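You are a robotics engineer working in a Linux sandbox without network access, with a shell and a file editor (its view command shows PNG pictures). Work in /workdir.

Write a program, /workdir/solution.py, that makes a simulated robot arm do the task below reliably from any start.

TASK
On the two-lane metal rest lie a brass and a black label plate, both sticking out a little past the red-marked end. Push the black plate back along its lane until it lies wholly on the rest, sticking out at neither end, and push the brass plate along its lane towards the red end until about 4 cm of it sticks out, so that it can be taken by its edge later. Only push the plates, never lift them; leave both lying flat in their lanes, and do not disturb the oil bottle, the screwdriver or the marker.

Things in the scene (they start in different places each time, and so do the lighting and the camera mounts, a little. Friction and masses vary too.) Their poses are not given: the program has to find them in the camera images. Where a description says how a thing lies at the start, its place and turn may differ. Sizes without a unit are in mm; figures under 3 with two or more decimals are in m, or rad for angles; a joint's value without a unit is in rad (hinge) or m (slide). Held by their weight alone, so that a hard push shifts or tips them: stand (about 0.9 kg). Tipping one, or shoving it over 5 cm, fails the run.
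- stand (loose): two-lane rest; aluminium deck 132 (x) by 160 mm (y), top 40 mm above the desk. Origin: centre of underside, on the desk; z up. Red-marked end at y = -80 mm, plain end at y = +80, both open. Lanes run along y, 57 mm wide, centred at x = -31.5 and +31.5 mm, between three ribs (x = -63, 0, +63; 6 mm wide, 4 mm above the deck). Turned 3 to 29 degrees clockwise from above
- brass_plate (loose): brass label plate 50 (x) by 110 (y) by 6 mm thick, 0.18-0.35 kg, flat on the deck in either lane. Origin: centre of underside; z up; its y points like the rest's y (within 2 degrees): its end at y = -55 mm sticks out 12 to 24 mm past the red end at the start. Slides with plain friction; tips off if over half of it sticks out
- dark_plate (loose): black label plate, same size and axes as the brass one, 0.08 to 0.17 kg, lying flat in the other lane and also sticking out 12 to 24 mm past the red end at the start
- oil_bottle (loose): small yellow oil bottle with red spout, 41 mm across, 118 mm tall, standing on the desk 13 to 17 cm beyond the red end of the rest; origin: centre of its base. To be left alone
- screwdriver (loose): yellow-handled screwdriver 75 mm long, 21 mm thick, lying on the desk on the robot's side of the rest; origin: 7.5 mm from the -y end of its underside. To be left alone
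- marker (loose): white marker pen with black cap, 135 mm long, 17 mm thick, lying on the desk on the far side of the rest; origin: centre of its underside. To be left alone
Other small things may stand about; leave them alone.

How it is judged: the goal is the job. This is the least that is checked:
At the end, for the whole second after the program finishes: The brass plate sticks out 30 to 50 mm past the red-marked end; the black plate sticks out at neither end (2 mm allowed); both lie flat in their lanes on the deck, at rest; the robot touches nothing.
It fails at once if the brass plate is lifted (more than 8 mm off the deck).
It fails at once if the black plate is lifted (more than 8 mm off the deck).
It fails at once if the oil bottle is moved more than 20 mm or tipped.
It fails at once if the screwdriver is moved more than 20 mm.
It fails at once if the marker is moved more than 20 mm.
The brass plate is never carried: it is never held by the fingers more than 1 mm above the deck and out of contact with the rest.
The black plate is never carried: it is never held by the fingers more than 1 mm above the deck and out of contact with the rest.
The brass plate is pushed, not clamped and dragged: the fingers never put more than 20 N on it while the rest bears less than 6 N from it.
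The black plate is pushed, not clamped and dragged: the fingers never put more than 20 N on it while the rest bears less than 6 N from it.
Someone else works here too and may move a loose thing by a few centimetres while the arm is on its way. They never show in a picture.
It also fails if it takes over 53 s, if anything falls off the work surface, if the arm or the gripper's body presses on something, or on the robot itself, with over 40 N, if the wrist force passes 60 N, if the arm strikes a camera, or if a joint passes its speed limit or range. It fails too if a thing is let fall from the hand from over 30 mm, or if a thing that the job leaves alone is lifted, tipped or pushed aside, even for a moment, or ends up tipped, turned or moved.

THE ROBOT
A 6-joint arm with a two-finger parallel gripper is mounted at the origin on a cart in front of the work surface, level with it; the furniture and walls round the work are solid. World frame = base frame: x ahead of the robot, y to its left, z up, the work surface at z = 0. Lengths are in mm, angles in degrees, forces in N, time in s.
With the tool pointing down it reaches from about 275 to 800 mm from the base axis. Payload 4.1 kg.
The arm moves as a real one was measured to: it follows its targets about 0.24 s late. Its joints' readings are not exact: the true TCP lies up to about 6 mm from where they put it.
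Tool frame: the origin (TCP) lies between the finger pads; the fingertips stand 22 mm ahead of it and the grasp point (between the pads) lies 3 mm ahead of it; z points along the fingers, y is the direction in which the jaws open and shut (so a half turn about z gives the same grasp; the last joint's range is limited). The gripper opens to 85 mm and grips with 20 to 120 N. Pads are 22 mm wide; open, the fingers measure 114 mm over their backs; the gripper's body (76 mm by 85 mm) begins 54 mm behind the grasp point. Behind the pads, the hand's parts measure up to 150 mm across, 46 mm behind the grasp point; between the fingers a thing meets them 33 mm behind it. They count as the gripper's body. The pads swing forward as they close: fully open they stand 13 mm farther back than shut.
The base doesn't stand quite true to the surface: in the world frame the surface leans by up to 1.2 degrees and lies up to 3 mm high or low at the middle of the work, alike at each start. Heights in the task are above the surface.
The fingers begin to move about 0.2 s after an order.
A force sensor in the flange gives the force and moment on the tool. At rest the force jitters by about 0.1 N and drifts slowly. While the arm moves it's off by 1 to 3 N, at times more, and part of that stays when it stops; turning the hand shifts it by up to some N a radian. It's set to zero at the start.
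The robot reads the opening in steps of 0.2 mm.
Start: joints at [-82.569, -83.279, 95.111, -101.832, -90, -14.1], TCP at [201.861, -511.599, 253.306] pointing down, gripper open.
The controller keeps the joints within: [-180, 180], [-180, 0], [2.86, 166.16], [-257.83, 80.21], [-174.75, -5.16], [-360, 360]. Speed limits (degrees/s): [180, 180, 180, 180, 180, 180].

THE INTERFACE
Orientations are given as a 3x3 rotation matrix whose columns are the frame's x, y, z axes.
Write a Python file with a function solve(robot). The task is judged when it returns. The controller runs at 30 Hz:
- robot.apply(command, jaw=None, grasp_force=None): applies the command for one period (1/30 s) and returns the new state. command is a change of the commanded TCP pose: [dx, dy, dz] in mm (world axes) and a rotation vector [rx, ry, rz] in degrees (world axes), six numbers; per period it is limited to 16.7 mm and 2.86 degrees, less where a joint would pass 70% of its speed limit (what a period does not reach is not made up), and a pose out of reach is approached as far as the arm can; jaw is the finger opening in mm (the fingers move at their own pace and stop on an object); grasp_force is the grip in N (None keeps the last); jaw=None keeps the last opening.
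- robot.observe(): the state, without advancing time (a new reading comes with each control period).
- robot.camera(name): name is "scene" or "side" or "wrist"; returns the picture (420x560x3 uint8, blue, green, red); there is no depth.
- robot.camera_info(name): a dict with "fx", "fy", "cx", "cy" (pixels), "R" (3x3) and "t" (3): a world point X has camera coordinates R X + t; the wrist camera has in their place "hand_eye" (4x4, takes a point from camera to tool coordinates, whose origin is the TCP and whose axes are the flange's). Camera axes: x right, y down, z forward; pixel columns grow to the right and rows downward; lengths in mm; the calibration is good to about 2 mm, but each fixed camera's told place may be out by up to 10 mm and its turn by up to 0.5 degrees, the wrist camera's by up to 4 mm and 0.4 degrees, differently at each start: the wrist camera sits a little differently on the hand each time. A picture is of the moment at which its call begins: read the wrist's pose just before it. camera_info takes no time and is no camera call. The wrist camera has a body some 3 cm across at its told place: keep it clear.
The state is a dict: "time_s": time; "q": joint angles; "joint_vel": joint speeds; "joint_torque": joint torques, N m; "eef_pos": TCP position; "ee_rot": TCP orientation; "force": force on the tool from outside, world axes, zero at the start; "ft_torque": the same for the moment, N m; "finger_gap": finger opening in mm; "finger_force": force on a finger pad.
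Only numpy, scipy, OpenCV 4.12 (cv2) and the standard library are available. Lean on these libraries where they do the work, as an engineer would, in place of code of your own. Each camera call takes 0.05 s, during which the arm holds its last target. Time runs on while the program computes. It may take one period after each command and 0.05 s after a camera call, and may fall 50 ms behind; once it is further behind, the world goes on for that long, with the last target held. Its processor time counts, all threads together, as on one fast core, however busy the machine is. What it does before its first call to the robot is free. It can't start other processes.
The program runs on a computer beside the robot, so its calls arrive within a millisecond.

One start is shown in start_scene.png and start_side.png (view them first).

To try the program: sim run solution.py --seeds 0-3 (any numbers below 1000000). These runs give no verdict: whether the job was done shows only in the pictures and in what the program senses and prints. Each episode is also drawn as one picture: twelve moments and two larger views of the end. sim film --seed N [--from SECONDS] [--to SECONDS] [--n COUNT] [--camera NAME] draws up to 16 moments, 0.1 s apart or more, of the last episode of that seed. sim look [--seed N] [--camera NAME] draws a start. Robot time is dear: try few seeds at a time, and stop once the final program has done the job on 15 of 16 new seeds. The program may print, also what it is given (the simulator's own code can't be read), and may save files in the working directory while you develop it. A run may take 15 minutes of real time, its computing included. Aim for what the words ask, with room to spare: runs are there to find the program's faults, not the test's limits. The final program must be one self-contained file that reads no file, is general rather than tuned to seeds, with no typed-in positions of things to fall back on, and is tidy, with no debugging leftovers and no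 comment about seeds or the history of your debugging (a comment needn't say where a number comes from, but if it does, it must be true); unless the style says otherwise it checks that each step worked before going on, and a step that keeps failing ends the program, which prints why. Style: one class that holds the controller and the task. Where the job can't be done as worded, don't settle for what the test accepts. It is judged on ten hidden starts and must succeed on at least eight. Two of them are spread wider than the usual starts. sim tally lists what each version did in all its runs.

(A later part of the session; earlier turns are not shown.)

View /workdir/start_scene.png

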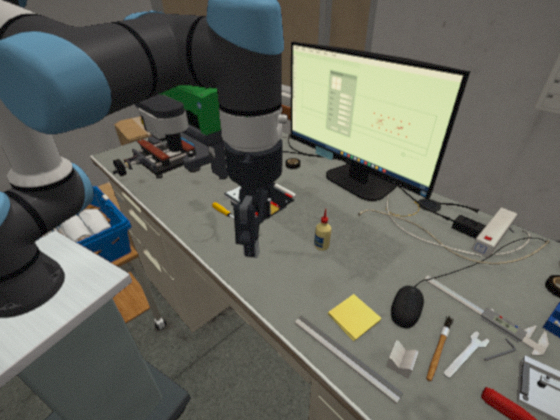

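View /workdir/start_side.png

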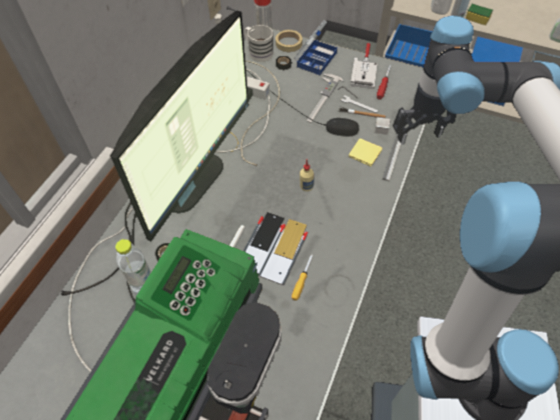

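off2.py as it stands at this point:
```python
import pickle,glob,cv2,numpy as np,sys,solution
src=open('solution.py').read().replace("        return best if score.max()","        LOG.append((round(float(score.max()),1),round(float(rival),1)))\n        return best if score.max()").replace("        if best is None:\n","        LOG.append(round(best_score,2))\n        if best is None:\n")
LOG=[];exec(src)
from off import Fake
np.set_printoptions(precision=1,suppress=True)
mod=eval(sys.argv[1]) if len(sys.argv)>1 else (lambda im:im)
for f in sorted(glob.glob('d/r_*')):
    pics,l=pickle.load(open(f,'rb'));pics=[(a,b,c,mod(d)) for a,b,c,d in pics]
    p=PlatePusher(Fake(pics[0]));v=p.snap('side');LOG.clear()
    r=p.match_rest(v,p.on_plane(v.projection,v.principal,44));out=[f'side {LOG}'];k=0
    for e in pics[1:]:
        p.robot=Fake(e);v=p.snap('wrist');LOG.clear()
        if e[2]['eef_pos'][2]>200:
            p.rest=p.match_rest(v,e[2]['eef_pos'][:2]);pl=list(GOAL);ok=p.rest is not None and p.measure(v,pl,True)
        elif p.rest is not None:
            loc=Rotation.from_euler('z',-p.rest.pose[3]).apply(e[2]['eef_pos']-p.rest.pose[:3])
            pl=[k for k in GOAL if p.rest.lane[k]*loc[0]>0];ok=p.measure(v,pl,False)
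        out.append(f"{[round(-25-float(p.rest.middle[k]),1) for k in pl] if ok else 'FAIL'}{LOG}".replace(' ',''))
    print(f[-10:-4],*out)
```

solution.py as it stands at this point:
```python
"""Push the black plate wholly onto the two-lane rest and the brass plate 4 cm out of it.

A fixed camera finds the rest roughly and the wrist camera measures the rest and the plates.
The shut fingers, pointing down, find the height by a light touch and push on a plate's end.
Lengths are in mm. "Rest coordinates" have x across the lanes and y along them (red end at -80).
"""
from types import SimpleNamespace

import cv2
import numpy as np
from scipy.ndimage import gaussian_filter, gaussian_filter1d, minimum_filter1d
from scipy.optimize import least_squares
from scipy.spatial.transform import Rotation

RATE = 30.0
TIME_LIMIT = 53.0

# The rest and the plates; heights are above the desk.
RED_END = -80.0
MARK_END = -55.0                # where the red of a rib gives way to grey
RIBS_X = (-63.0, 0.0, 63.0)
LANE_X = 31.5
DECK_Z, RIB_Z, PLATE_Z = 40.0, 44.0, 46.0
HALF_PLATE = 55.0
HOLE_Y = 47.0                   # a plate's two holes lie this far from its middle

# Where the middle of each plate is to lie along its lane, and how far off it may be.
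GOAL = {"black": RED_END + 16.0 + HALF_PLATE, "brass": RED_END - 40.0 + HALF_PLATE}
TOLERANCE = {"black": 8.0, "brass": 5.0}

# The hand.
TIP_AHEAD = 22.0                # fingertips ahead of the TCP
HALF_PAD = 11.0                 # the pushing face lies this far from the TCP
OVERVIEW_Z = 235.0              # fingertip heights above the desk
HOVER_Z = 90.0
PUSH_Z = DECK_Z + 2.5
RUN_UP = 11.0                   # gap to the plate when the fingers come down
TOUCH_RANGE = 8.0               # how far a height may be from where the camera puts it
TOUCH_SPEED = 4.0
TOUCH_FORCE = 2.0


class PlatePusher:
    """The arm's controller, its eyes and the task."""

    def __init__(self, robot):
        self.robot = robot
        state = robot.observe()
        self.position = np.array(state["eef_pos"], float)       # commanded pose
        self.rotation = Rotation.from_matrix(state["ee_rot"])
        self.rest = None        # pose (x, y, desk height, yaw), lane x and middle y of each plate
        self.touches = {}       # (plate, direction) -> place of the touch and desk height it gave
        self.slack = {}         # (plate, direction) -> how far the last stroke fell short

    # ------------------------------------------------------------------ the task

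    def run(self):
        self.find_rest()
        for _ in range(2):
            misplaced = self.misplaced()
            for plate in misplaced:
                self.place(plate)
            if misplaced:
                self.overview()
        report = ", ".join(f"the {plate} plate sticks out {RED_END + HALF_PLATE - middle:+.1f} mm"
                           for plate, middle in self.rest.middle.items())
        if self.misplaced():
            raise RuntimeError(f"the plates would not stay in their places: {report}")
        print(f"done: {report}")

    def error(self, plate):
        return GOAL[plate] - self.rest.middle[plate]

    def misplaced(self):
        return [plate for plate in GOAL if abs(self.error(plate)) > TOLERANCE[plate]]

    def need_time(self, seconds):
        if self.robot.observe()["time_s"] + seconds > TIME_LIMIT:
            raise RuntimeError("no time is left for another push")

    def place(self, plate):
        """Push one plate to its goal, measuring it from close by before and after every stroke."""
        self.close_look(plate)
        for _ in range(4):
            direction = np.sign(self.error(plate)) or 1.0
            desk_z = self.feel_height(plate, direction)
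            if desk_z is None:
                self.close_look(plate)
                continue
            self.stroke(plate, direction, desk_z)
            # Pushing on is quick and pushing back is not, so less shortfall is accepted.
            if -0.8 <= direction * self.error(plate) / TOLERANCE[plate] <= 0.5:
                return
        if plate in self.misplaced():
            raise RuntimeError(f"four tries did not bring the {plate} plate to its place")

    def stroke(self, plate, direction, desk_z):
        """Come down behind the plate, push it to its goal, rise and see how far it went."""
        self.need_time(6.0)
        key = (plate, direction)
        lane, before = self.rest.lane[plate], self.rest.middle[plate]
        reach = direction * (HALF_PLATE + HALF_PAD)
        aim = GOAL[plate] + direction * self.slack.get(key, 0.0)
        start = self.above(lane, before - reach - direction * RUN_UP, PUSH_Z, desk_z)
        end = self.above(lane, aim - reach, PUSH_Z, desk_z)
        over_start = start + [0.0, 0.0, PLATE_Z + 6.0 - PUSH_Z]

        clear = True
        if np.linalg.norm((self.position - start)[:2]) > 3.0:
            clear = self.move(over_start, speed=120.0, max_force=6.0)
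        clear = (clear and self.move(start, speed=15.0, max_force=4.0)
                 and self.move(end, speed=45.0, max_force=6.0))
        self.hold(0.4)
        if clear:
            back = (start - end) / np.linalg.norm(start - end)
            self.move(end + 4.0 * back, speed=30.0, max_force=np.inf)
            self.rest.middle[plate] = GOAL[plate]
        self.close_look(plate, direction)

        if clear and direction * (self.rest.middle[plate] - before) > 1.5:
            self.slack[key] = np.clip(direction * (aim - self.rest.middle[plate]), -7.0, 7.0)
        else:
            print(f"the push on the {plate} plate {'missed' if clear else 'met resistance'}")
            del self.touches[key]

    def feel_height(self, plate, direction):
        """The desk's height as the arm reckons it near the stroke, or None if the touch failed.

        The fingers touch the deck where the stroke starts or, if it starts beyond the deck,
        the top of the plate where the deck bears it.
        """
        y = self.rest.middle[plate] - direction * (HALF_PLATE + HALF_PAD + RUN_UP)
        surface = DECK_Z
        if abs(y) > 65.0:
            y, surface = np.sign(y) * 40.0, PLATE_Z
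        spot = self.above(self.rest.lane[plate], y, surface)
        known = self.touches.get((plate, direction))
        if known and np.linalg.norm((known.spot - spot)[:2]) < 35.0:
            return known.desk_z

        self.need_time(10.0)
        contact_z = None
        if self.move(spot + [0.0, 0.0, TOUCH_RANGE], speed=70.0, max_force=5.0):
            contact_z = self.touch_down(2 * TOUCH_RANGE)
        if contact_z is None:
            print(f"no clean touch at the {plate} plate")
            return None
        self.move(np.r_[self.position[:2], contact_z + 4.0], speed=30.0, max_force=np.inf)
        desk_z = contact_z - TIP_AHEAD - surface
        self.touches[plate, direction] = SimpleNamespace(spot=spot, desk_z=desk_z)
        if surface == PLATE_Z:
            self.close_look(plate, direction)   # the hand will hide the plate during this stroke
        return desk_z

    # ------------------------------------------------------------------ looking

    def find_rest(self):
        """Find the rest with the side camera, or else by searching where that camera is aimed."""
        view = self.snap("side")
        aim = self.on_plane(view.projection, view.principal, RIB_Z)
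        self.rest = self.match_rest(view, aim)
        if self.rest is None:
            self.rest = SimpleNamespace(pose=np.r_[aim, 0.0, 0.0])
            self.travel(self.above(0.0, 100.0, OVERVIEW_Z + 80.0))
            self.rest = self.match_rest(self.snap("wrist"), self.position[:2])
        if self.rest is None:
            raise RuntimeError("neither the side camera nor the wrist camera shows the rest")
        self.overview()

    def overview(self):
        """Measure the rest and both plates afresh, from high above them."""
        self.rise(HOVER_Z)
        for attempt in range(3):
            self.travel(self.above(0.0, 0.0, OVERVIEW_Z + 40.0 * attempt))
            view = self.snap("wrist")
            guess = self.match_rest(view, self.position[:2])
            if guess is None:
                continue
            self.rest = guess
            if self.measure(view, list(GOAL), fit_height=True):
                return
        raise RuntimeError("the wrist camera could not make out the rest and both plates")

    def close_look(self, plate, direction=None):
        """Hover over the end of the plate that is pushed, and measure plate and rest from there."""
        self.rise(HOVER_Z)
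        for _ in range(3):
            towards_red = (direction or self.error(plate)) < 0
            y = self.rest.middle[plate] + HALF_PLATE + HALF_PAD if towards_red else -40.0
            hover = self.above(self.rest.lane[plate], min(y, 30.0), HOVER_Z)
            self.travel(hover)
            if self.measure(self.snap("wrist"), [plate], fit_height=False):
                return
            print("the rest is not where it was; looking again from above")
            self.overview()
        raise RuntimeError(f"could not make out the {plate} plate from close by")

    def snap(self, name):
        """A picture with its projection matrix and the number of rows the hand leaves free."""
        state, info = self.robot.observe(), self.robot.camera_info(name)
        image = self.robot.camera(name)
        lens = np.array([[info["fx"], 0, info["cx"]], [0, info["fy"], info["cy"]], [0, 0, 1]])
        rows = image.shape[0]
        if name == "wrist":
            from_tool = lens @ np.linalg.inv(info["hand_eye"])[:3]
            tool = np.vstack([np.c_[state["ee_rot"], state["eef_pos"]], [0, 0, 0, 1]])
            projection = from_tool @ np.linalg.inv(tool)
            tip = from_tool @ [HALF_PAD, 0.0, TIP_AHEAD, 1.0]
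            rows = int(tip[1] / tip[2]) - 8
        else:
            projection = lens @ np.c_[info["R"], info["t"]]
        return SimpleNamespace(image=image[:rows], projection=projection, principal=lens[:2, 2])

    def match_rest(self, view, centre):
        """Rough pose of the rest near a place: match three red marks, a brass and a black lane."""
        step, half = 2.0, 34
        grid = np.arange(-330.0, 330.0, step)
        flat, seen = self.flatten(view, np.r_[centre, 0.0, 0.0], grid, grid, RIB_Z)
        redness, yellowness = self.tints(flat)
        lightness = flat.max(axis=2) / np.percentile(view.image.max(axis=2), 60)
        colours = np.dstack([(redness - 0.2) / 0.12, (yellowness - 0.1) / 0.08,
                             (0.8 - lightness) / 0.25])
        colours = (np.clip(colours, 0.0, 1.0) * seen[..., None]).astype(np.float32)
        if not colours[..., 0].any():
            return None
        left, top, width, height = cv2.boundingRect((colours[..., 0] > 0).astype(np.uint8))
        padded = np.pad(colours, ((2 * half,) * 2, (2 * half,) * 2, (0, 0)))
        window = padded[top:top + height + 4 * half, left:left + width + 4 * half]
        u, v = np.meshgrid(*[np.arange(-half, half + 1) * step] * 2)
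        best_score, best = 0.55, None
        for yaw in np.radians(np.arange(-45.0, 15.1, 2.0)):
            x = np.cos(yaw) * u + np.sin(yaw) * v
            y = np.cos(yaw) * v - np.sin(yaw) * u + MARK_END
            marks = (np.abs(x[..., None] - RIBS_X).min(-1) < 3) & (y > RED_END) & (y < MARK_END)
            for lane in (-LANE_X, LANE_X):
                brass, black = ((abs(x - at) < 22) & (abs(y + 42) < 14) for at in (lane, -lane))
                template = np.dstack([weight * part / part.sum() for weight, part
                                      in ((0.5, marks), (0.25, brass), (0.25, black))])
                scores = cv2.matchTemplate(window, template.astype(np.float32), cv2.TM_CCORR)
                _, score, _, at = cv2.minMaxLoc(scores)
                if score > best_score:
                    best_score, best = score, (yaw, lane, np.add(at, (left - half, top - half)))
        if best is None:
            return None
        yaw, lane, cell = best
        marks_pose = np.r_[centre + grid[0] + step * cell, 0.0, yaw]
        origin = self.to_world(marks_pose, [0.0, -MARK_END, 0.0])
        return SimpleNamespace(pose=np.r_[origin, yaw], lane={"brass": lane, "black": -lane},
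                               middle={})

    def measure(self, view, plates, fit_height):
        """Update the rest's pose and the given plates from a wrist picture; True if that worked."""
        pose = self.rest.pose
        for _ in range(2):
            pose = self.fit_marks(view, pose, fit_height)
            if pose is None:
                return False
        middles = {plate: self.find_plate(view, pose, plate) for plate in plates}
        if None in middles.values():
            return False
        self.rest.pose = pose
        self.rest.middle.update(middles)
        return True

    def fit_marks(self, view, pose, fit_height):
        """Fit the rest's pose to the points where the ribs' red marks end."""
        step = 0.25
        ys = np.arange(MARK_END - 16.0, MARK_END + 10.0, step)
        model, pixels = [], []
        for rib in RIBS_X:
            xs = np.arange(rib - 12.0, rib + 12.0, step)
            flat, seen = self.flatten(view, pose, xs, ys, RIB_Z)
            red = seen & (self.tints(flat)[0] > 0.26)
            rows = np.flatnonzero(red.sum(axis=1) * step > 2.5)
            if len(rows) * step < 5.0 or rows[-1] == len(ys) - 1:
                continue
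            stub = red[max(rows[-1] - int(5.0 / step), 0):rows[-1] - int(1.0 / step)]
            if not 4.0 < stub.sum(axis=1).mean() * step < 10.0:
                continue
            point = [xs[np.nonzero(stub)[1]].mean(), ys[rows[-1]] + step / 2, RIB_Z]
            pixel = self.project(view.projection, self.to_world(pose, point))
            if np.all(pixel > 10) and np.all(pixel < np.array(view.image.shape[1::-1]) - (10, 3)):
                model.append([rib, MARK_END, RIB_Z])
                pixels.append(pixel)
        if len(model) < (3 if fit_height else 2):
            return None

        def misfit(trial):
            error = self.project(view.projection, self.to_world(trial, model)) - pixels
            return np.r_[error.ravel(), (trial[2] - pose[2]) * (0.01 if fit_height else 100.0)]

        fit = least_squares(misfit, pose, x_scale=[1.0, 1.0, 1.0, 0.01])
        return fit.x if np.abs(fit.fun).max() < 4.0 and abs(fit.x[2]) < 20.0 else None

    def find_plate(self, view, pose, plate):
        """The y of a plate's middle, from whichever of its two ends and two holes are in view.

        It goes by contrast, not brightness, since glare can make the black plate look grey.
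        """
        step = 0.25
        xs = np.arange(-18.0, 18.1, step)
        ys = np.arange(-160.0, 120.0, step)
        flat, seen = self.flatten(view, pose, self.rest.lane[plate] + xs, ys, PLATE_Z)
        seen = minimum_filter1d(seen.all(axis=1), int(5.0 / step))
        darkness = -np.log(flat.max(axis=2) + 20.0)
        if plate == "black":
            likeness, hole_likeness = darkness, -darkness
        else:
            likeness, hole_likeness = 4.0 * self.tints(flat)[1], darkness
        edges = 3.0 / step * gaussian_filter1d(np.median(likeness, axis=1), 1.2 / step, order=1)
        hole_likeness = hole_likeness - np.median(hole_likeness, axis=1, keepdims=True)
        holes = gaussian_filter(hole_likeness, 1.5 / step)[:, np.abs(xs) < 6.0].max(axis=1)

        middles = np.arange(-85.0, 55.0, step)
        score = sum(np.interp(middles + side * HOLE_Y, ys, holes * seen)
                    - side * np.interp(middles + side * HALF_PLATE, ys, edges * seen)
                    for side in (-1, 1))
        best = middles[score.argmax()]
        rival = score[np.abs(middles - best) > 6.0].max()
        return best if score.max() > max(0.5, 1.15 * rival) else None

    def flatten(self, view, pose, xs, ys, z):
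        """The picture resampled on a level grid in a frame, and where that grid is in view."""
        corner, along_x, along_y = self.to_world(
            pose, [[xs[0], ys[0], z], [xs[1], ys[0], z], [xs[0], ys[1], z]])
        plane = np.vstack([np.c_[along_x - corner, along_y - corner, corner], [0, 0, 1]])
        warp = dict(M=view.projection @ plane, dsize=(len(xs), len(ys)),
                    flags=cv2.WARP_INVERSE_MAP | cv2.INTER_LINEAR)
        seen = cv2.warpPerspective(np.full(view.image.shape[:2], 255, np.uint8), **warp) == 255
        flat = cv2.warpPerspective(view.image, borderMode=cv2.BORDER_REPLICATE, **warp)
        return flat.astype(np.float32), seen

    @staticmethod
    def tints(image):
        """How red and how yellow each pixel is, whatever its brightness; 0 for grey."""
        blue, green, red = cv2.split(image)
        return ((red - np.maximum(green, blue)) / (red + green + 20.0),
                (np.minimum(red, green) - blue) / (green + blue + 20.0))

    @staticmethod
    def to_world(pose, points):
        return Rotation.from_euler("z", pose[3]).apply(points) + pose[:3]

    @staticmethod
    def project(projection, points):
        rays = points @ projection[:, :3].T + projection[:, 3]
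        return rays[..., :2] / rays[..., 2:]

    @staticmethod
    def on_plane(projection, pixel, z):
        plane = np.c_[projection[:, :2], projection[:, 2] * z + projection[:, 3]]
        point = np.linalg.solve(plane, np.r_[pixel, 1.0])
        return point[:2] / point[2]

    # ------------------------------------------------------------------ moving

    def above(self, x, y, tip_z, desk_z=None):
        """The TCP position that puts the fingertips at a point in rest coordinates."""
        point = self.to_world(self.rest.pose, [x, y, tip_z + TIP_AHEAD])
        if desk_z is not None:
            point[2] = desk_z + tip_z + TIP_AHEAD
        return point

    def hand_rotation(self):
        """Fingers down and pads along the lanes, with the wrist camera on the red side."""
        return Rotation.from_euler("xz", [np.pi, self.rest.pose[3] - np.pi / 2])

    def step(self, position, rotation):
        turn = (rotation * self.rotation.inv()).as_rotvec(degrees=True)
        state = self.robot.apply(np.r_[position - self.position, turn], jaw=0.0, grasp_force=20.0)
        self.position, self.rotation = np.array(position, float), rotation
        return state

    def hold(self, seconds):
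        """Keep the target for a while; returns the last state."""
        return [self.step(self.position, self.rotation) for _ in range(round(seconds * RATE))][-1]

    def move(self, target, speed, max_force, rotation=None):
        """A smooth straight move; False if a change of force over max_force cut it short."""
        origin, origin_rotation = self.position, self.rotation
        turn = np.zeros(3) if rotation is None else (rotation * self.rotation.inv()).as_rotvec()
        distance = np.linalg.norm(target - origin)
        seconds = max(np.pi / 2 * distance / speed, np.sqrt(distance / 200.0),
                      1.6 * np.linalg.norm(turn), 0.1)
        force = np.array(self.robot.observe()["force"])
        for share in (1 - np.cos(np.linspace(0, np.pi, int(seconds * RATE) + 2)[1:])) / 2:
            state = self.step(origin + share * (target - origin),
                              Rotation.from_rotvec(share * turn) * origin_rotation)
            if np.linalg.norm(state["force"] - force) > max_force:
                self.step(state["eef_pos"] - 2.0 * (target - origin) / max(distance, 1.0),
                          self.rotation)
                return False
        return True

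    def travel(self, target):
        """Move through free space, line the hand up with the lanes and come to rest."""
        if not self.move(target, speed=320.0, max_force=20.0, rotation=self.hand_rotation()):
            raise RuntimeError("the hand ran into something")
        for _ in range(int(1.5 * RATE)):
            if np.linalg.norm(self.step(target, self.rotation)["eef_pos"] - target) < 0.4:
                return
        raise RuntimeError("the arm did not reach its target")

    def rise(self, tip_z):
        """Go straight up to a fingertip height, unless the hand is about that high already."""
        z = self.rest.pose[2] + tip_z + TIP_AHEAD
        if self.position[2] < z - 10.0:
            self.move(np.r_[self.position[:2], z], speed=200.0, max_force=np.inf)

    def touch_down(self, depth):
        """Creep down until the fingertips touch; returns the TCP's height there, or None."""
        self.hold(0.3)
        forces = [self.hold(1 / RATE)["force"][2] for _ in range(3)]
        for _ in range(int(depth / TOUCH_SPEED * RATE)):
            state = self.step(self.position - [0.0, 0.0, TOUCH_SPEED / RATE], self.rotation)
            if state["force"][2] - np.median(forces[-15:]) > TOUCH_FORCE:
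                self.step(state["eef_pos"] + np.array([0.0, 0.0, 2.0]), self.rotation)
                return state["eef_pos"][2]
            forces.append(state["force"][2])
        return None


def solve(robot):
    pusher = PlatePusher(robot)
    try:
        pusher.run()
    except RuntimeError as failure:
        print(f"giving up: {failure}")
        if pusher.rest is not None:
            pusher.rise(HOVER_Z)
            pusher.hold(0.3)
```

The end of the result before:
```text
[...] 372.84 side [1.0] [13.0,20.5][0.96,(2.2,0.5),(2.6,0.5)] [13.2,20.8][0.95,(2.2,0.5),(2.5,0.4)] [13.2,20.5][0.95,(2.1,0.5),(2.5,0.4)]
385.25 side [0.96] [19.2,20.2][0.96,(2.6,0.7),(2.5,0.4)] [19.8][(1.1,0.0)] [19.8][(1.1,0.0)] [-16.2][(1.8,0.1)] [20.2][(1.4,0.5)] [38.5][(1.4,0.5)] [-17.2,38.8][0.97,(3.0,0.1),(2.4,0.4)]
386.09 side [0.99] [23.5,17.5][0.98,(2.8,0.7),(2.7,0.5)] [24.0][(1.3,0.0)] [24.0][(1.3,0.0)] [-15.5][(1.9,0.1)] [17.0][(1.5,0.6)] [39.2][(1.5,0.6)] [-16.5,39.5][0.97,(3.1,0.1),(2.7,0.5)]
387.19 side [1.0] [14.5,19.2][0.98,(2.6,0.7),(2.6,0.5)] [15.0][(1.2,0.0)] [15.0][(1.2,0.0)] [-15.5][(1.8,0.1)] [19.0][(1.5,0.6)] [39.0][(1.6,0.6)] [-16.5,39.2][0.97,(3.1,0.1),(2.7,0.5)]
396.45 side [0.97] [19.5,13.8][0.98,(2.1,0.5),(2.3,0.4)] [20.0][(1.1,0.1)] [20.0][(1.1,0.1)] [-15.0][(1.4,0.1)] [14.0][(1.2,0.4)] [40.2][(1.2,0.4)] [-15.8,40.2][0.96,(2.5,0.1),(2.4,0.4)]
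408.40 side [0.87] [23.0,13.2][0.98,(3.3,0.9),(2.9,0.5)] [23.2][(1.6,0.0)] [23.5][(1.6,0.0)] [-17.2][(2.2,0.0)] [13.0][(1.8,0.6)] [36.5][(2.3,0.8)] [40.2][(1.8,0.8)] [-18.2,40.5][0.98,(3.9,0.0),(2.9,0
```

```bash
cd /workdir; cat > ed.py <<'E'
s=open('solution.py').read()
s=s.replace('''        return ((red - np.maximum(green, blue)) / (red + green + 20.0),
                (np.minimum(red, green) - blue) / (green + blue + 20.0))
''','''        yellowness = (np.minimum(red, green) - blue) / (green + blue + 20.0)
        redness = (red - np.maximum(green, blue)) / (red + green + 20.0)
        return redness - np.maximum(yellowness, 0.0), yellowness
''')
s=s.replace("(redness - 0.2) / 0.12","(redness - 0.1) / 0.15")
s=s.replace('''            red = seen & (self.tints(flat)[0] > 0.26)
''','''            redness = self.tints(flat)[0] * seen
            red = redness > max(0.12, 0.5 * redness.max())
''')
open('solution.py','w').write(s)
E
python3 ed.py; python3 off2.py | cut -c1-220; echo glare; python3 off2.py 'lambda im:np.clip(im*1.0+45,0,255).astype(np.uint8)' | cut -c1-150; echo dim warm;  python3 off2.py 'lambda im:np.clip(im*[.45,.52,.6],0,255).astype(np.uint8)'| cut -c1-150
cat > inj.py <<'E'

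_cam=Rec.camera
Rec.camera=lambda s,n: _cam(s,n)*0+100 if n=='side' else _cam(s,n)
_ov=PlatePusher.overview; _n=[0]
def ov(self):
    _ov(self); _n[0]+=1
    if _n[0]==1: self.rest.pose=self.rest.pose+[22,-22,0,0.05]; self.slack['brass',-1.0]=9.0
PlatePusher.overview=ov
E
cat solution.py wrap.py inj.py > dev.py; sim run dev.py --seeds 5,11
```

```text
278.97 side [0.98] [19.5,24.2][0.98,(2.9,0.7),(2.5,0.5)] [20.0][(1.6,0.0)] [-14.8][(1.6,0.0)] [24.0][(1.4,0.5)] [35.5][(1.9,0.5)] [35.5][(1.4,0.5)] [39.8][(1.4,0.5)] [-16.0,40.0][0.98,(3.1,0.1),(2.4,0.5)]
279.20 side [0.99] [13.8,13.5][0.97,(4.0,0.9),(3.1,0.5)] [14.2][(1.9,0.1)] [-15.5][(2.5,0.0)] [13.0][(1.8,0.6)] [35.2][(2.6,0.8)] [35.2][(1.7,0.8)] [39.5][(1.8,0.8)] [-16.8,40.0][0.97,(4.5,0.1),(3.1,0.7)]
372.84 side [1.0] [13.2,20.5][0.96,(2.6,0.5),(2.9,0.5)] [13.2,20.5][0.96,(2.5,0.6),(2.8,0.5)] [13.2,20.5][0.96,(2.4,0.5),(2.7,0.5)]
385.25 side [0.97] [19.2,20.2][0.97,(3.0,0.8),(2.8,0.5)] [19.8][(1.3,0.0)] [19.5][(1.3,0.0)] [-16.5][(2.1,0.0)] [20.2][(1.6,0.5)] [38.2][(1.6,0.5)] [-17.2,38.5][0.97,(3.5,0.0),(2.7,0.4)]
386.09 side [0.99] [23.2,17.0][0.98,(3.1,0.8),(3.0,0.6)] [24.0][(1.5,0.1)] [24.0][(1.5,0.0)] [-15.5][(2.1,0.1)] [16.8][(1.7,0.6)] [39.0][(1.7,0.6)] [-16.8,39.5][0.97,(3.5,0.1),(3.0,0.6)]
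387.19 side [0.99] [14.2,19.2][0.98,(2.9,0.8),(2.9,0.5)] [15.0][(1.4,0.0)] [15.0][(1.4,0.0)] [-15.5][(2.1,0.1)] [18.8][(1.7,0.7)] [39.0][(1.7,0.7)] [-16.8,39.2][0.97,(3.5,0.1),(3.0,0.5)]
396.45 side [0.96] [19.8,13.8][0.98,(2.4,0.6),(2.5,0.4)] [20.0][(1.2,0.1)] [20.0][(1.2,0.1)] [-15.0][(1.5,0.1)] [13.8][(1.3,0.4)] [40.0][(1.3,0.5)] [-15.8,40.2][0.96,(2.7,0.0),(2.6,0.4)]
408.40 side [0.88] [23.0,13.0][0.99,(3.8,1.0),(3.1,0.5)] [23.2][(1.8,0.0)] [23.2][(1.8,0.0)] [-17.2][(2.5,0.0)] [12.8][(2.0,0.6)] [36.5][(2.6,0.9)] [40.0][(2.0,0.9)] [-18.5,40.0][0.98,(4.5,0.1),(3.2,0.7)]
glare
278.97 side [0.93] [19.5,24.2][0.96,(2.1,0.5),(1.9,0.4)] [19.8][(1.1,0.0)] [-14.8][(1.2,0.0)] [24.0][(1.1,0.4)] [35.8][(1.5,0.4)] [35.5][(1.1,0.4)] [3
279.20 side [0.96] [13.5,13.2][0.96,(2.8,0.6),(2.3,0.4)] [14.2][(1.3,0.0)] [-15.5][(1.7,0.0)] [13.0][(1.3,0.4)] [35.0][(1.9,0.6)] [35.0][(1.3,0.6)] [3
372.84 side [0.97] [13.0,20.5][0.83,(1.8,0.4),(2.1,0.3)] [13.2,20.5][0.81,(1.7,0.4),(2.0,0.3)] [13.2,20.8][0.77,(1.7,0.4),(1.9,0.3)]
385.25 side [0.91] [19.2,20.2][0.9,(2.1,0.6),(2.0,0.4)] [19.8][(0.9,0.0)] [19.5][(0.9,0.0)] [-16.5][(1.4,0.0)] [20.2][(1.2,0.4)] [38.2][(1.2,0.4)] [-1
386.09 side [0.96] [23.2,17.2][0.92,(2.2,0.5),(2.2,0.4)] [23.8][(1.0,0.0)] [24.0][(1.0,0.0)] [-15.5][(1.5,0.0)] [16.8][(1.2,0.5)] [39.2][(1.2,0.5)] [-
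387.19 side [0.96] [14.2,19.2][0.92,(2.1,0.6),(2.2,0.4)] [15.0][(1.0,0.0)] [15.0][(1.0,0.0)] [-15.5][(1.5,0.0)] [18.8][(1.3,0.5)] [39.0][(1.3,0.5)] [-
396.45 side [0.92] [19.8,13.8][0.89,(1.8,0.4),(1.9,0.3)] [20.0][(0.9,0.0)] [20.0][(0.9,0.1)] [-15.0][(1.1,0.0)] [13.8][(1.0,0.3)] [40.0][(1.0,0.3)] [-
408.40 side [0.7] [23.0,13.0][0.98,(2.7,0.7),(2.4,0.4)] [23.5][(1.2,0.0)] [23.2][(1.2,0.0)] [-17.5][(1.7,0.0)] [12.8][(1.4,0.4)] [36.5][(1.9,0.6)] [40
dim warm
278.97 side [0.98] [19.5,24.2][0.98,(2.5,0.6),(2.2,0.5)] [20.0][(1.4,0.0)] [-14.8][(1.5,0.0)] [24.0][(1.3,0.5)] [35.8][(1.7,0.5)] [35.5][(1.3,0.5)] [3
279.20 side [0.98] [13.8,13.5][0.97,(3.6,0.8),(2.9,0.5)] [14.2][(1.7,0.0)] [-15.5][(2.2,0.0)] [13.0][(1.6,0.5)] [35.2][(2.3,0.7)] [35.2][(1.6,0.7)] [3
372.84 side [1.0] [13.2,20.5][0.97,(2.2,0.5),(2.6,0.5)] [13.2,20.5][0.96,(2.2,0.5),(2.5,0.4)] [13.2,20.8][0.96,(2.1,0.5),(2.5,0.4)]
385.25 side [0.96] [19.2,20.2][0.97,(2.6,0.7),(2.5,0.4)] [19.8][(1.1,0.0)] [19.8][(1.1,0.0)] [-16.2][(1.8,0.1)] [20.2][(1.4,0.5)] [38.2][(1.4,0.5)] [-
386.09 side [0.99] [23.5,17.2][0.98,(2.8,0.7),(2.7,0.5)] [24.0][(1.3,0.0)] [24.0][(1.3,0.0)] [-15.5][(1.9,0.1)] [16.8][(1.5,0.6)] [39.2][(1.5,0.6)] [-
387.19 side [0.99] [14.5,19.2][0.98,(2.6,0.7),(2.7,0.5)] [15.0][(1.2,0.0)] [15.0][(1.2,0.0)] [-15.5][(1.8,0.1)] [19.0][(1.5,0.6)] [39.0][(1.6,0.6)] [-
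396.45 side [0.97] [19.5,13.8][0.98,(2.1,0.5),(2.3,0.4)] [20.0][(1.1,0.1)] [20.0][(1.1,0.1)] [-15.0][(1.4,0.1)] [13.5][(1.2,0.4)] [40.0][(1.2,0.4)] [-
408.40 side [0.84] [23.0,13.0][0.99,(3.3,0.9),(2.8,0.4)] [23.5][(1.6,0.0)] [23.2][(1.6,0.0)] [-17.2][(2.2,0.0)] [12.8][(1.8,0.5)] [36.5][(2.3,0.8)] [4
seed 5: ran (45.38 s, 1.08 s of it while the program computed)
  peaks (forces smoothed over 0.04 s; joint_speed as a share of its limit): {'wrist_N': 11.72, 'joint_speed': 0.28}
  printed:
      4.5 measure (True, ['black', 'brass'], array([ 417.99, -222.21,    2.17,  -21.68]), {'black': 13.0, 'brass': 20.2}, -31.5)
      6.0 measure (False, ['black'], array([ 439.99, -244.21,    2.17,  -18.82]), {'black': 13.0, 'brass': 20.2}, -31.5)
    the rest is not where it was; looking again from above
      7.8 measure (True, ['black', 'brass'], array([ 418.36, -222.13,    2.17,  -21.68]), {'black': 12.8, 'brass': 20.2}, -31.5)
      9.3 measure (True, ['black'], array([ 418.01, -222.07,    2.17,  -21.58]), {'black': 13.5, 'brass': 20.2}, -31.5)
     13.3 measure (True, ['black'], array([ 417.97, -222.04,    2.17,  -21.59]), {'black': 13.8, 'brass': 20.2}, -31.5)
     13.3 feel_height ('black', 4.77)
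     18.9 measure (True, ['black'], array([ 418.03, -222.05,    2.17,  -21.59]), {'black': -12.5, 'brass': 20.2}, -31.5)
     18.9 stroke ('black', [9.0, 3.5])
     20.2 measure (True, ['brass'], array([ 417.17, -222.67,    2.17,  -21.7 ]), {'black': -12.5, 'brass': 19.8}, -31.5)
     23.2 feel_height ('brass', 5.29)
     26.6 measure (True, ['brass'], array([ 417.2 , -222.48,    2.17,  -21.59]), {'black': -12.5, 'brass': 51.2}, -31.5)
     26.6 stroke ('brass', [-2.2, 3.5])
     31.0 measure (True, ['brass'], array([ 417.53, -222.59,    2.17,  -21.58]), {'black': -12.5, 'brass': 51.5}, -31.5)
     31.0 feel_height ('brass', 4.56)
     36.8 measure (True, ['brass'], array([ 417.58, -222.59,    2.17,  -21.58]), {'black': -12.5, 'brass': 43.0}, -31.5)
     36.8 stroke ('brass', [-2.2, 3.5, 3.0])
     36.8 feel_height ('brass', 4.56)
     42.3 measure (True, ['brass'], array([ 417.67, -222.6 ,    2.17,  -21.69]), {'black': -12.5, 'brass': 40.0}, -31.5)
     42.3 stroke ('brass', [-2.2, 3.5, 3.0])
     44.1 measure (True, ['black', 'brass'], array([ 417.8 , -222.16,    2.14,  -21.57]), {'black': -13.8, 'brass': 39.8}, -31.5)
    done: the black plate sticks out -13.8 mm, the brass plate sticks out +39.8 mm
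    d/r_1799224596.64.pkl
seed 11: ran (40.38 s, 1.32 s of it while the program computed)
  peaks (forces smoothed over 0.04 s; joint_speed as a share of its limit): {'wrist_N': 5.16, 'joint_speed': 0.28}
  printed:
      4.4 measure (True, ['black', 'brass'], array([ 580.44, -339.36,    2.36,  -28.1 ]), {'black': 17.2, 'brass': 13.5}, -31.5)
      6.0 measure (False, ['black'], array([ 602.44, -361.36,    2.36,  -25.24]), {'black': 17.2, 'brass': 13.5}, -31.5)
    the rest is not where it was; looking again from above
      7.9 measure (True, ['black', 'brass'], array([ 580.57, -339.39,    2.67,  -28.21]), {'black': 17.0, 'brass': 13.5}, -31.5)
      9.3 measure (True, ['black'], array([ 581.04, -339.83,    2.67,  -28.09]), {'black': 17.8, 'brass': 13.5}, -31.5)
     13.4 measure (True, ['black'], array([ 581.14, -339.69,    2.67,  -28.2 ]), {'black': 17.8, 'brass': 13.5}, -31.5)
     13.4 feel_height ('black', 5.1)
     19.3 measure (True, ['black'], array([ 581.09, -339.67,    2.67,  -28.08]), {'black': -18.5, 'brass': 13.5}, -31.5)
     19.3 stroke ('black', [9.0, -2.5])
     20.6 measure (True, ['brass'], array([ 580.23, -340.1 ,    2.67,  -28.17]), {'black': -18.5, 'brass': 13.2}, -31.5)
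     23.6 feel_height ('brass', 5.74)
     27.1 measure (True, ['brass'], array([ 580.35, -340.11,    2.67,  -28.15]), {'black': -18.5, 'brass': 45.0}, -31.5)
     27.1 stroke ('brass', [4.0, -2.5])
     31.7 measure (True, ['brass'], array([ 580.57, -340.19,    2.67,  -28.13]), {'black': -18.5, 'brass': 45.2}, -31.5)
     31.7 feel_height ('brass', 4.85)
     37.2 measure (True, ['brass'], array([ 580.63, -340.18,    2.67,  -28.11]), {'black': -18.5, 'brass': 37.0}, -31.5)
     37.2 stroke ('brass', [4.0, -2.5, -3.0])
     39.1 measure (True, ['black', 'brass'], array([ 580.54, -339.45,    2.69,  -28.22]), {'black': -20.0, 'brass': 37.0}, -31.5)
    done: the black plate sticks out -20.0 mm, the brass plate sticks out +37.0 mm
    d/r_1799224594.96.pkl
seed 5 drawn, picture: /workdir/pics/film_16_5.png
seed 11 drawn, picture: /workdir/pics/film_16_11.png
2 run
```

```bash
cd /workdir; sim film --seed 7 --from 17 --to 21 --n 2 --camera side; sim film --seed 7 --from 17 --to 21 --n 2 --camera scene; ls -t pics | head -3
```

```text
picture: /workdir/pics/part_0_7.png
picture: /workdir/pics/part_1_7.png
part_1_7.png
part_0_7.png
film_16_11.png
```

View /workdir/pics/part_0_7.png

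View /workdir/pics/part_1_7.png

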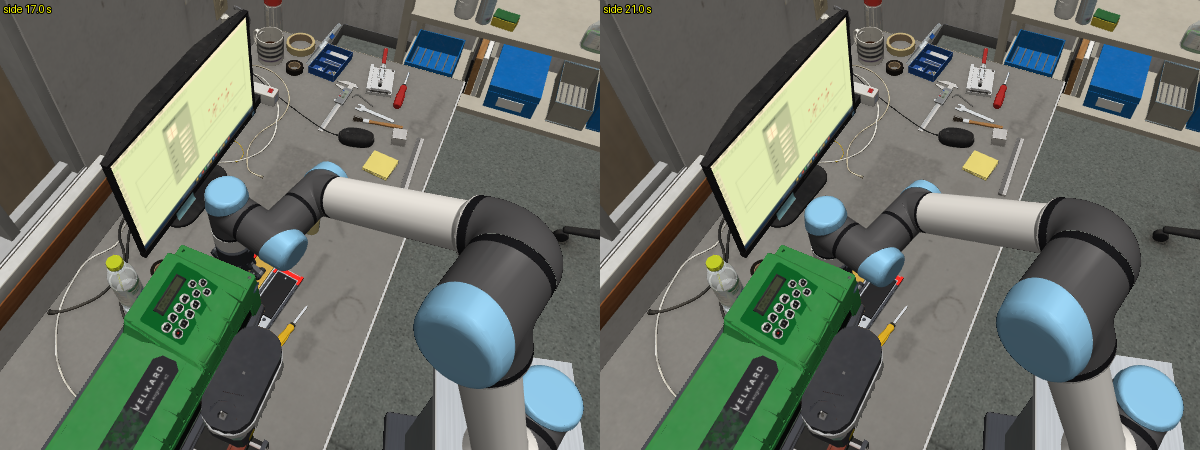

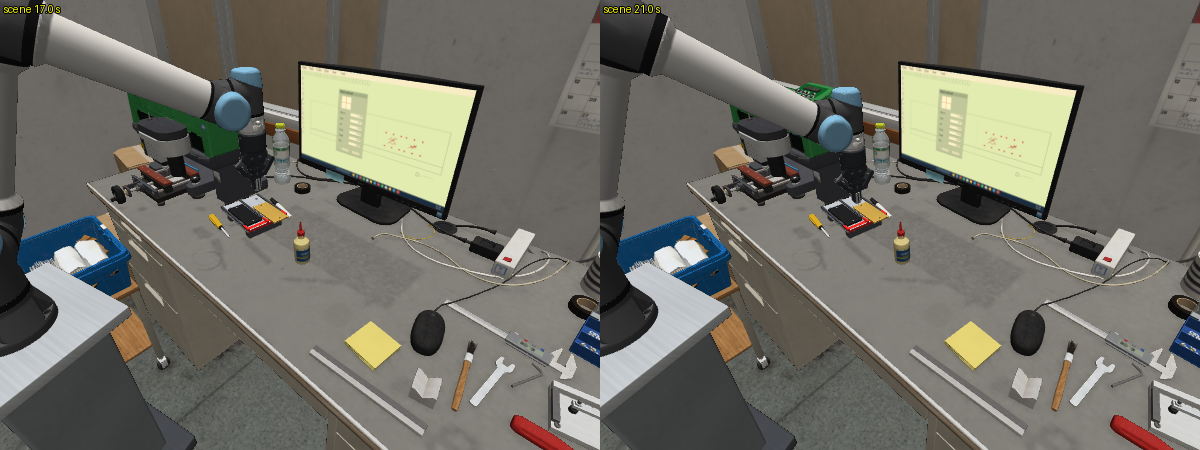

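```bash
cd /workdir; cat > ed.py <<'E'
s=open('solution.py').read()
def R(a,b):
    global s
    assert s.count(a)==1,a
    s=s.replace(a,b)
R('''The shut fingers, pointing down, find the height by a light touch and push on a plate's end.
''','''The shut fingers find the height by a light touch and push on a plate's end. The hand leans the
way it pushes, which keeps it over the rest and away from whatever stands beyond either end.
''')
R("OVERVIEW_Z = 235.0","LEAN = np.radians(10.0)\nOVERVIEW_Z = 235.0")
R('''        self.rest = None  ''','''        self.lean = 0.0         # direction along the lanes in which the hand leans: -1, 0 or +1
        self.rest = None  ''')
R('''        self.close_look(plate)
        for _ in range(4):
            direction = np.sign(self.error(plate)) or 1.0
            desk_z = self.feel_height(plate, direction)
            if desk_z is None:
                self.close_look(plate)
''','''        self.close_look(plate, np.copysign(1.0, self.error(plate)))
        for _ in range(4):
            direction = np.copysign(1.0, self.error(plate))
            if direction != self.lean:
                self.close_look(plate, direction)
            desk_z = self.feel_height(plate, direction)
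            if desk_z is None:
                self.close_look(plate, direction)
''')
R("contact_z - TIP_AHEAD - surface","contact_z - self.tip_to_tcp()[2] - surface")
R('''        self.rise(HOVER_Z)
        for attempt in range(3):
''','''        self.rise(HOVER_Z)
        self.lean = 0.0
        for attempt in range(3):
''')
R("def close_look(self, plate, direction=None):","def close_look(self, plate, direction):")
R('''            towards_red = (direction or self.error(plate)) < 0
            y = self.rest.middle[plate] + HALF_PLATE + HALF_PAD if towards_red else -40.0
            hover = self.above(self.rest.lane[plate], min(y, 30.0), HOVER_Z)
            self.travel(hover)
''','''            self.lean = direction
            # Either place keeps the ends of the red marks in view.
            y = np.clip(self.rest.middle[plate] + HALF_PLATE, -30.0, 15.0) if direction < 0 else -30.0
            self.travel(self.above(self.rest.lane[plate], y, HOVER_Z))
''')
R('''    def above(self''','''    def tip_to_tcp(self):
        """From the middle of the fingertips, at their lowest edge's height, to the TCP."""
        sin, cos = np.sin(self.lean * LEAN), np.cos(self.lean * LEAN)
        return np.array([0.0, TIP_AHEAD * sin, TIP_AHEAD * cos + HALF_PAD * abs(sin)])

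    def above(self''')
R('''        point = self.to_world(self.rest.pose, [x, y, tip_z + TIP_AHEAD])
        if desk_z is not None:
            point[2] = desk_z + tip_z + TIP_AHEAD
''','''        point = self.to_world(self.rest.pose, self.tip_to_tcp() + [x, y, tip_z])
        if desk_z is not None:
            point[2] += desk_z - self.rest.pose[2]
''')
R('''Rotation.from_euler("xz", [np.pi, self.rest.pose[3] - np.pi / 2])''','''Rotation.from_euler("xyz", [np.pi, -self.lean * LEAN, self.rest.pose[3] - np.pi / 2])''')
R("z = self.rest.pose[2] + tip_z + TIP_AHEAD","z = self.above(0.0, 0.0, tip_z)[2]")
R('''            y = np.clip(self.rest.middle[plate] + HALF_PLATE, -30.0, 15.0) if direction < 0 else -30.0
''','''            plain_end = self.rest.middle[plate] + HALF_PLATE
            y = np.clip(plain_end, -30.0, 15.0) if direction < 0 else -30.0
''')
R('''            # Either place keeps the ends of the red marks in view.
            plain_end = self.rest.middle[plate] + HALF_PLATE
''','''            plain_end = self.rest.middle[plate] + HALF_PLATE
            # Between these limits the ends of the red marks stay in view.
''')
open('solution.py','w').write(s)
E
python3 ed.py; python3 - <<'E'
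from solution import *
p=PlatePusher.__new__(PlatePusher);p.rest=SimpleNamespace(pose=np.zeros(4))
for p.lean in (-1,0,1): print(p.lean,(-22*p.hand_rotation().as_matrix()[:,2]).round(2),p.hand_rotation().as_matrix()[:,0].round(2),p.tip_to_tcp())
E
cat solution.py wrap.py > dev.py; sim run dev.py --seeds 5,7,12,13
```

```text
-1 [ 0.   -3.82 21.67] [ 0.   -0.98 -0.17] [ 0.         -3.82025991 23.57590052]
0 [ 0.  0. 22.] [ 0. -1.  0.] [ 0.  0. 22.]
1 [ 0.    3.82 21.67] [ 0.   -0.98  0.17] [ 0.          3.82025991 23.57590052]
seed 5: ran (26.29 s, 1.56 s of it while the program computed)
  peaks (forces smoothed over 0.04 s; joint_speed as a share of its limit): {'wrist_N': 6.08, 'joint_speed': 0.38}
  printed:
      3.7 measure (True, ['black', 'brass'], array([ 418.02, -222.22,    2.43,  -21.68]), {'black': 13.0, 'brass': 20.5}, -31.5)
      5.2 measure (True, ['black'], array([ 418.  , -222.2 ,    2.43,  -21.57]), {'black': 13.0, 'brass': 20.5}, -31.5)
      9.6 measure (True, ['black'], array([ 418.06, -222.22,    2.43,  -21.58]), {'black': 13.2, 'brass': 20.5}, -31.5)
      9.6 feel_height ('black', 4.21)
     15.5 measure (True, ['black'], array([ 418.06, -222.22,    2.43,  -21.58]), {'black': -13.5, 'brass': 20.5}, -31.5)
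     15.5 stroke ('black', [2.5])
     16.6 measure (True, ['brass'], array([ 417.04, -222.43,    2.43,  -21.66]), {'black': -13.5, 'brass': 20.2}, -31.5)
     20.0 feel_height ('brass', 4.45)
     23.2 measure (True, ['brass'], array([ 417.07, -222.6 ,    2.43,  -21.62]), {'black': -13.5, 'brass': 42.5}, -31.5)
     23.2 stroke ('brass', [2.5, -2.5])
     25.0 measure (True, ['black', 'brass'], array([ 417.82, -222.17,    2.1 ,  -21.57]), {'black': -13.8, 'brass': 42.5}, -31.5)
    done: the black plate sticks out -13.8 mm, the brass plate sticks out +42.5 mm
    d/r_1799224752.04.pkl
seed 7: ran (27.69 s, 1.29 s of it while the program computed)
  peaks (forces smoothed over 0.04 s; joint_speed as a share of its limit): {'wrist_N': 4.98, 'joint_speed': 0.35}
  printed:
      3.9 measure (True, ['black', 'brass'], array([ 559.49, -206.17,    5.88,  -22.78]), {'black': 14.5, 'brass': 19.2}, 31.5)
      5.3 measure (True, ['black'], array([ 559.04, -206.79,    5.88,  -22.78]), {'black': 14.5, 'brass': 19.2}, 31.5)
     10.4 measure (True, ['black'], array([ 558.99, -206.76,    5.87,  -22.78]), {'black': 14.5, 'brass': 19.2}, 31.5)
     10.4 feel_height ('black', 5.22)
     16.3 measure (True, ['black'], array([ 559.08, -206.88,    5.87,  -22.89]), {'black': -16.8, 'brass': 19.2}, 31.5)
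     16.3 stroke ('black', [-0.8])
     17.5 measure (True, ['brass'], array([ 558.9 , -207.37,    5.87,  -22.73]), {'black': -16.8, 'brass': 18.8}, 31.5)
     21.4 feel_height ('brass', 6.09)
     24.6 measure (True, ['brass'], array([ 559.02, -207.35,    5.87,  -22.79]), {'black': -16.8, 'brass': 39.5}, 31.5)
     24.6 stroke ('brass', [-0.8, 0.5])
     26.4 measure (True, ['black', 'brass'], array([ 559.48, -206.21,    5.59,  -22.78]), {'black': -17.2, 'brass': 40.0}, 31.5)
    done: the black plate sticks out -17.2 mm, the brass plate sticks out +40.0 mm
    d/r_1799224753.49.pkl
seed 12: ran (28.76 s, 1.49 s of it while the program computed)
  peaks (forces smoothed over 0.04 s; joint_speed as a share of its limit): {'wrist_N': 4.36, 'joint_speed': 0.4}
  printed:
      3.6 measure (True, ['black', 'brass'], array([ 479.53, -274.18,    6.29,  -24.34]), {'black': 22.0, 'brass': 14.5}, 31.5)
      5.1 measure (True, ['black'], array([ 478.82, -274.04,    6.29,  -24.23]), {'black': 22.0, 'brass': 14.5}, 31.5)
     10.5 measure (True, ['black'], array([ 478.85, -274.05,    6.29,  -24.23]), {'black': 22.0, 'brass': 14.5}, 31.5)
     10.5 feel_height ('black', 4.03)
     16.8 measure (True, ['black'], array([ 478.88, -274.07,    6.29,  -24.24]), {'black': -15.8, 'brass': 14.5}, 31.5)
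     16.8 stroke ('black', [0.2])
     18.0 measure (True, ['brass'], array([ 478.58, -274.44,    6.29,  -24.37]), {'black': -15.8, 'brass': 14.0}, 31.5)
     22.3 feel_height ('brass', 4.84)
     25.7 measure (True, ['brass'], array([ 478.65, -274.63,    6.29,  -24.29]), {'black': -15.8, 'brass': 41.5}, 31.5)
     25.7 stroke ('brass', [0.2, -1.5])
     27.5 measure (True, ['black', 'brass'], array([ 479.43, -274.21,    6.35,  -24.22]), {'black': -16.0, 'brass': 41.8}, 31.5)
    done: the black plate sticks out -16.0 mm, the brass plate sticks out +41.8 mm
    d/r_1799224754.14.pkl
seed 13: ran (28.23 s, 1.33 s of it while the program computed)
  peaks (forces smoothed over 0.04 s; joint_speed as a share of its limit): {'wrist_N': 4.18, 'joint_speed': 0.36}
  printed:
      3.6 measure (True, ['black', 'brass'], array([ 553.  , -322.56,    6.08,  -22.22]), {'black': 13.8, 'brass': 13.0}, 31.5)
      5.0 measure (True, ['black'], array([ 553.3 , -322.13,    6.08,  -22.1 ]), {'black': 13.5, 'brass': 13.0}, 31.5)
     10.4 measure (True, ['black'], array([ 553.39, -322.15,    6.08,  -22.21]), {'black': 13.8, 'brass': 13.0}, 31.5)
     10.4 feel_height ('black', 4.17)
     16.3 measure (True, ['black'], array([ 553.27, -322.09,    6.08,  -22.1 ]), {'black': -16.8, 'brass': 13.0}, 31.5)
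     16.3 stroke ('black', [-0.8])
     17.5 measure (True, ['brass'], array([ 552.97, -322.45,    6.08,  -22.16]), {'black': -16.8, 'brass': 12.5}, 31.5)
     21.7 feel_height ('brass', 5.08)
     25.2 measure (True, ['brass'], array([ 553.07, -322.42,    6.08,  -22.02]), {'black': -16.8, 'brass': 40.5}, 31.5)
     25.2 stroke ('brass', [-0.8, -0.5])
     26.9 measure (True, ['black', 'brass'], array([ 553.04, -322.61,    6.62,  -22.23]), {'black': -16.8, 'brass': 40.5}, 31.5)
    done: the black plate sticks out -16.8 mm, the brass plate sticks out +40.5 mm
    d/r_1799224753.68.pkl
seed 5 drawn, picture: /workdir/pics/film_20_5.png
seed 7 drawn, picture: /workdir/pics/film_20_7.png
seed 12 drawn, picture: /workdir/pics/film_20_12.png
seed 13 drawn, picture: /workdir/pics/film_20_13.png
4 run
```

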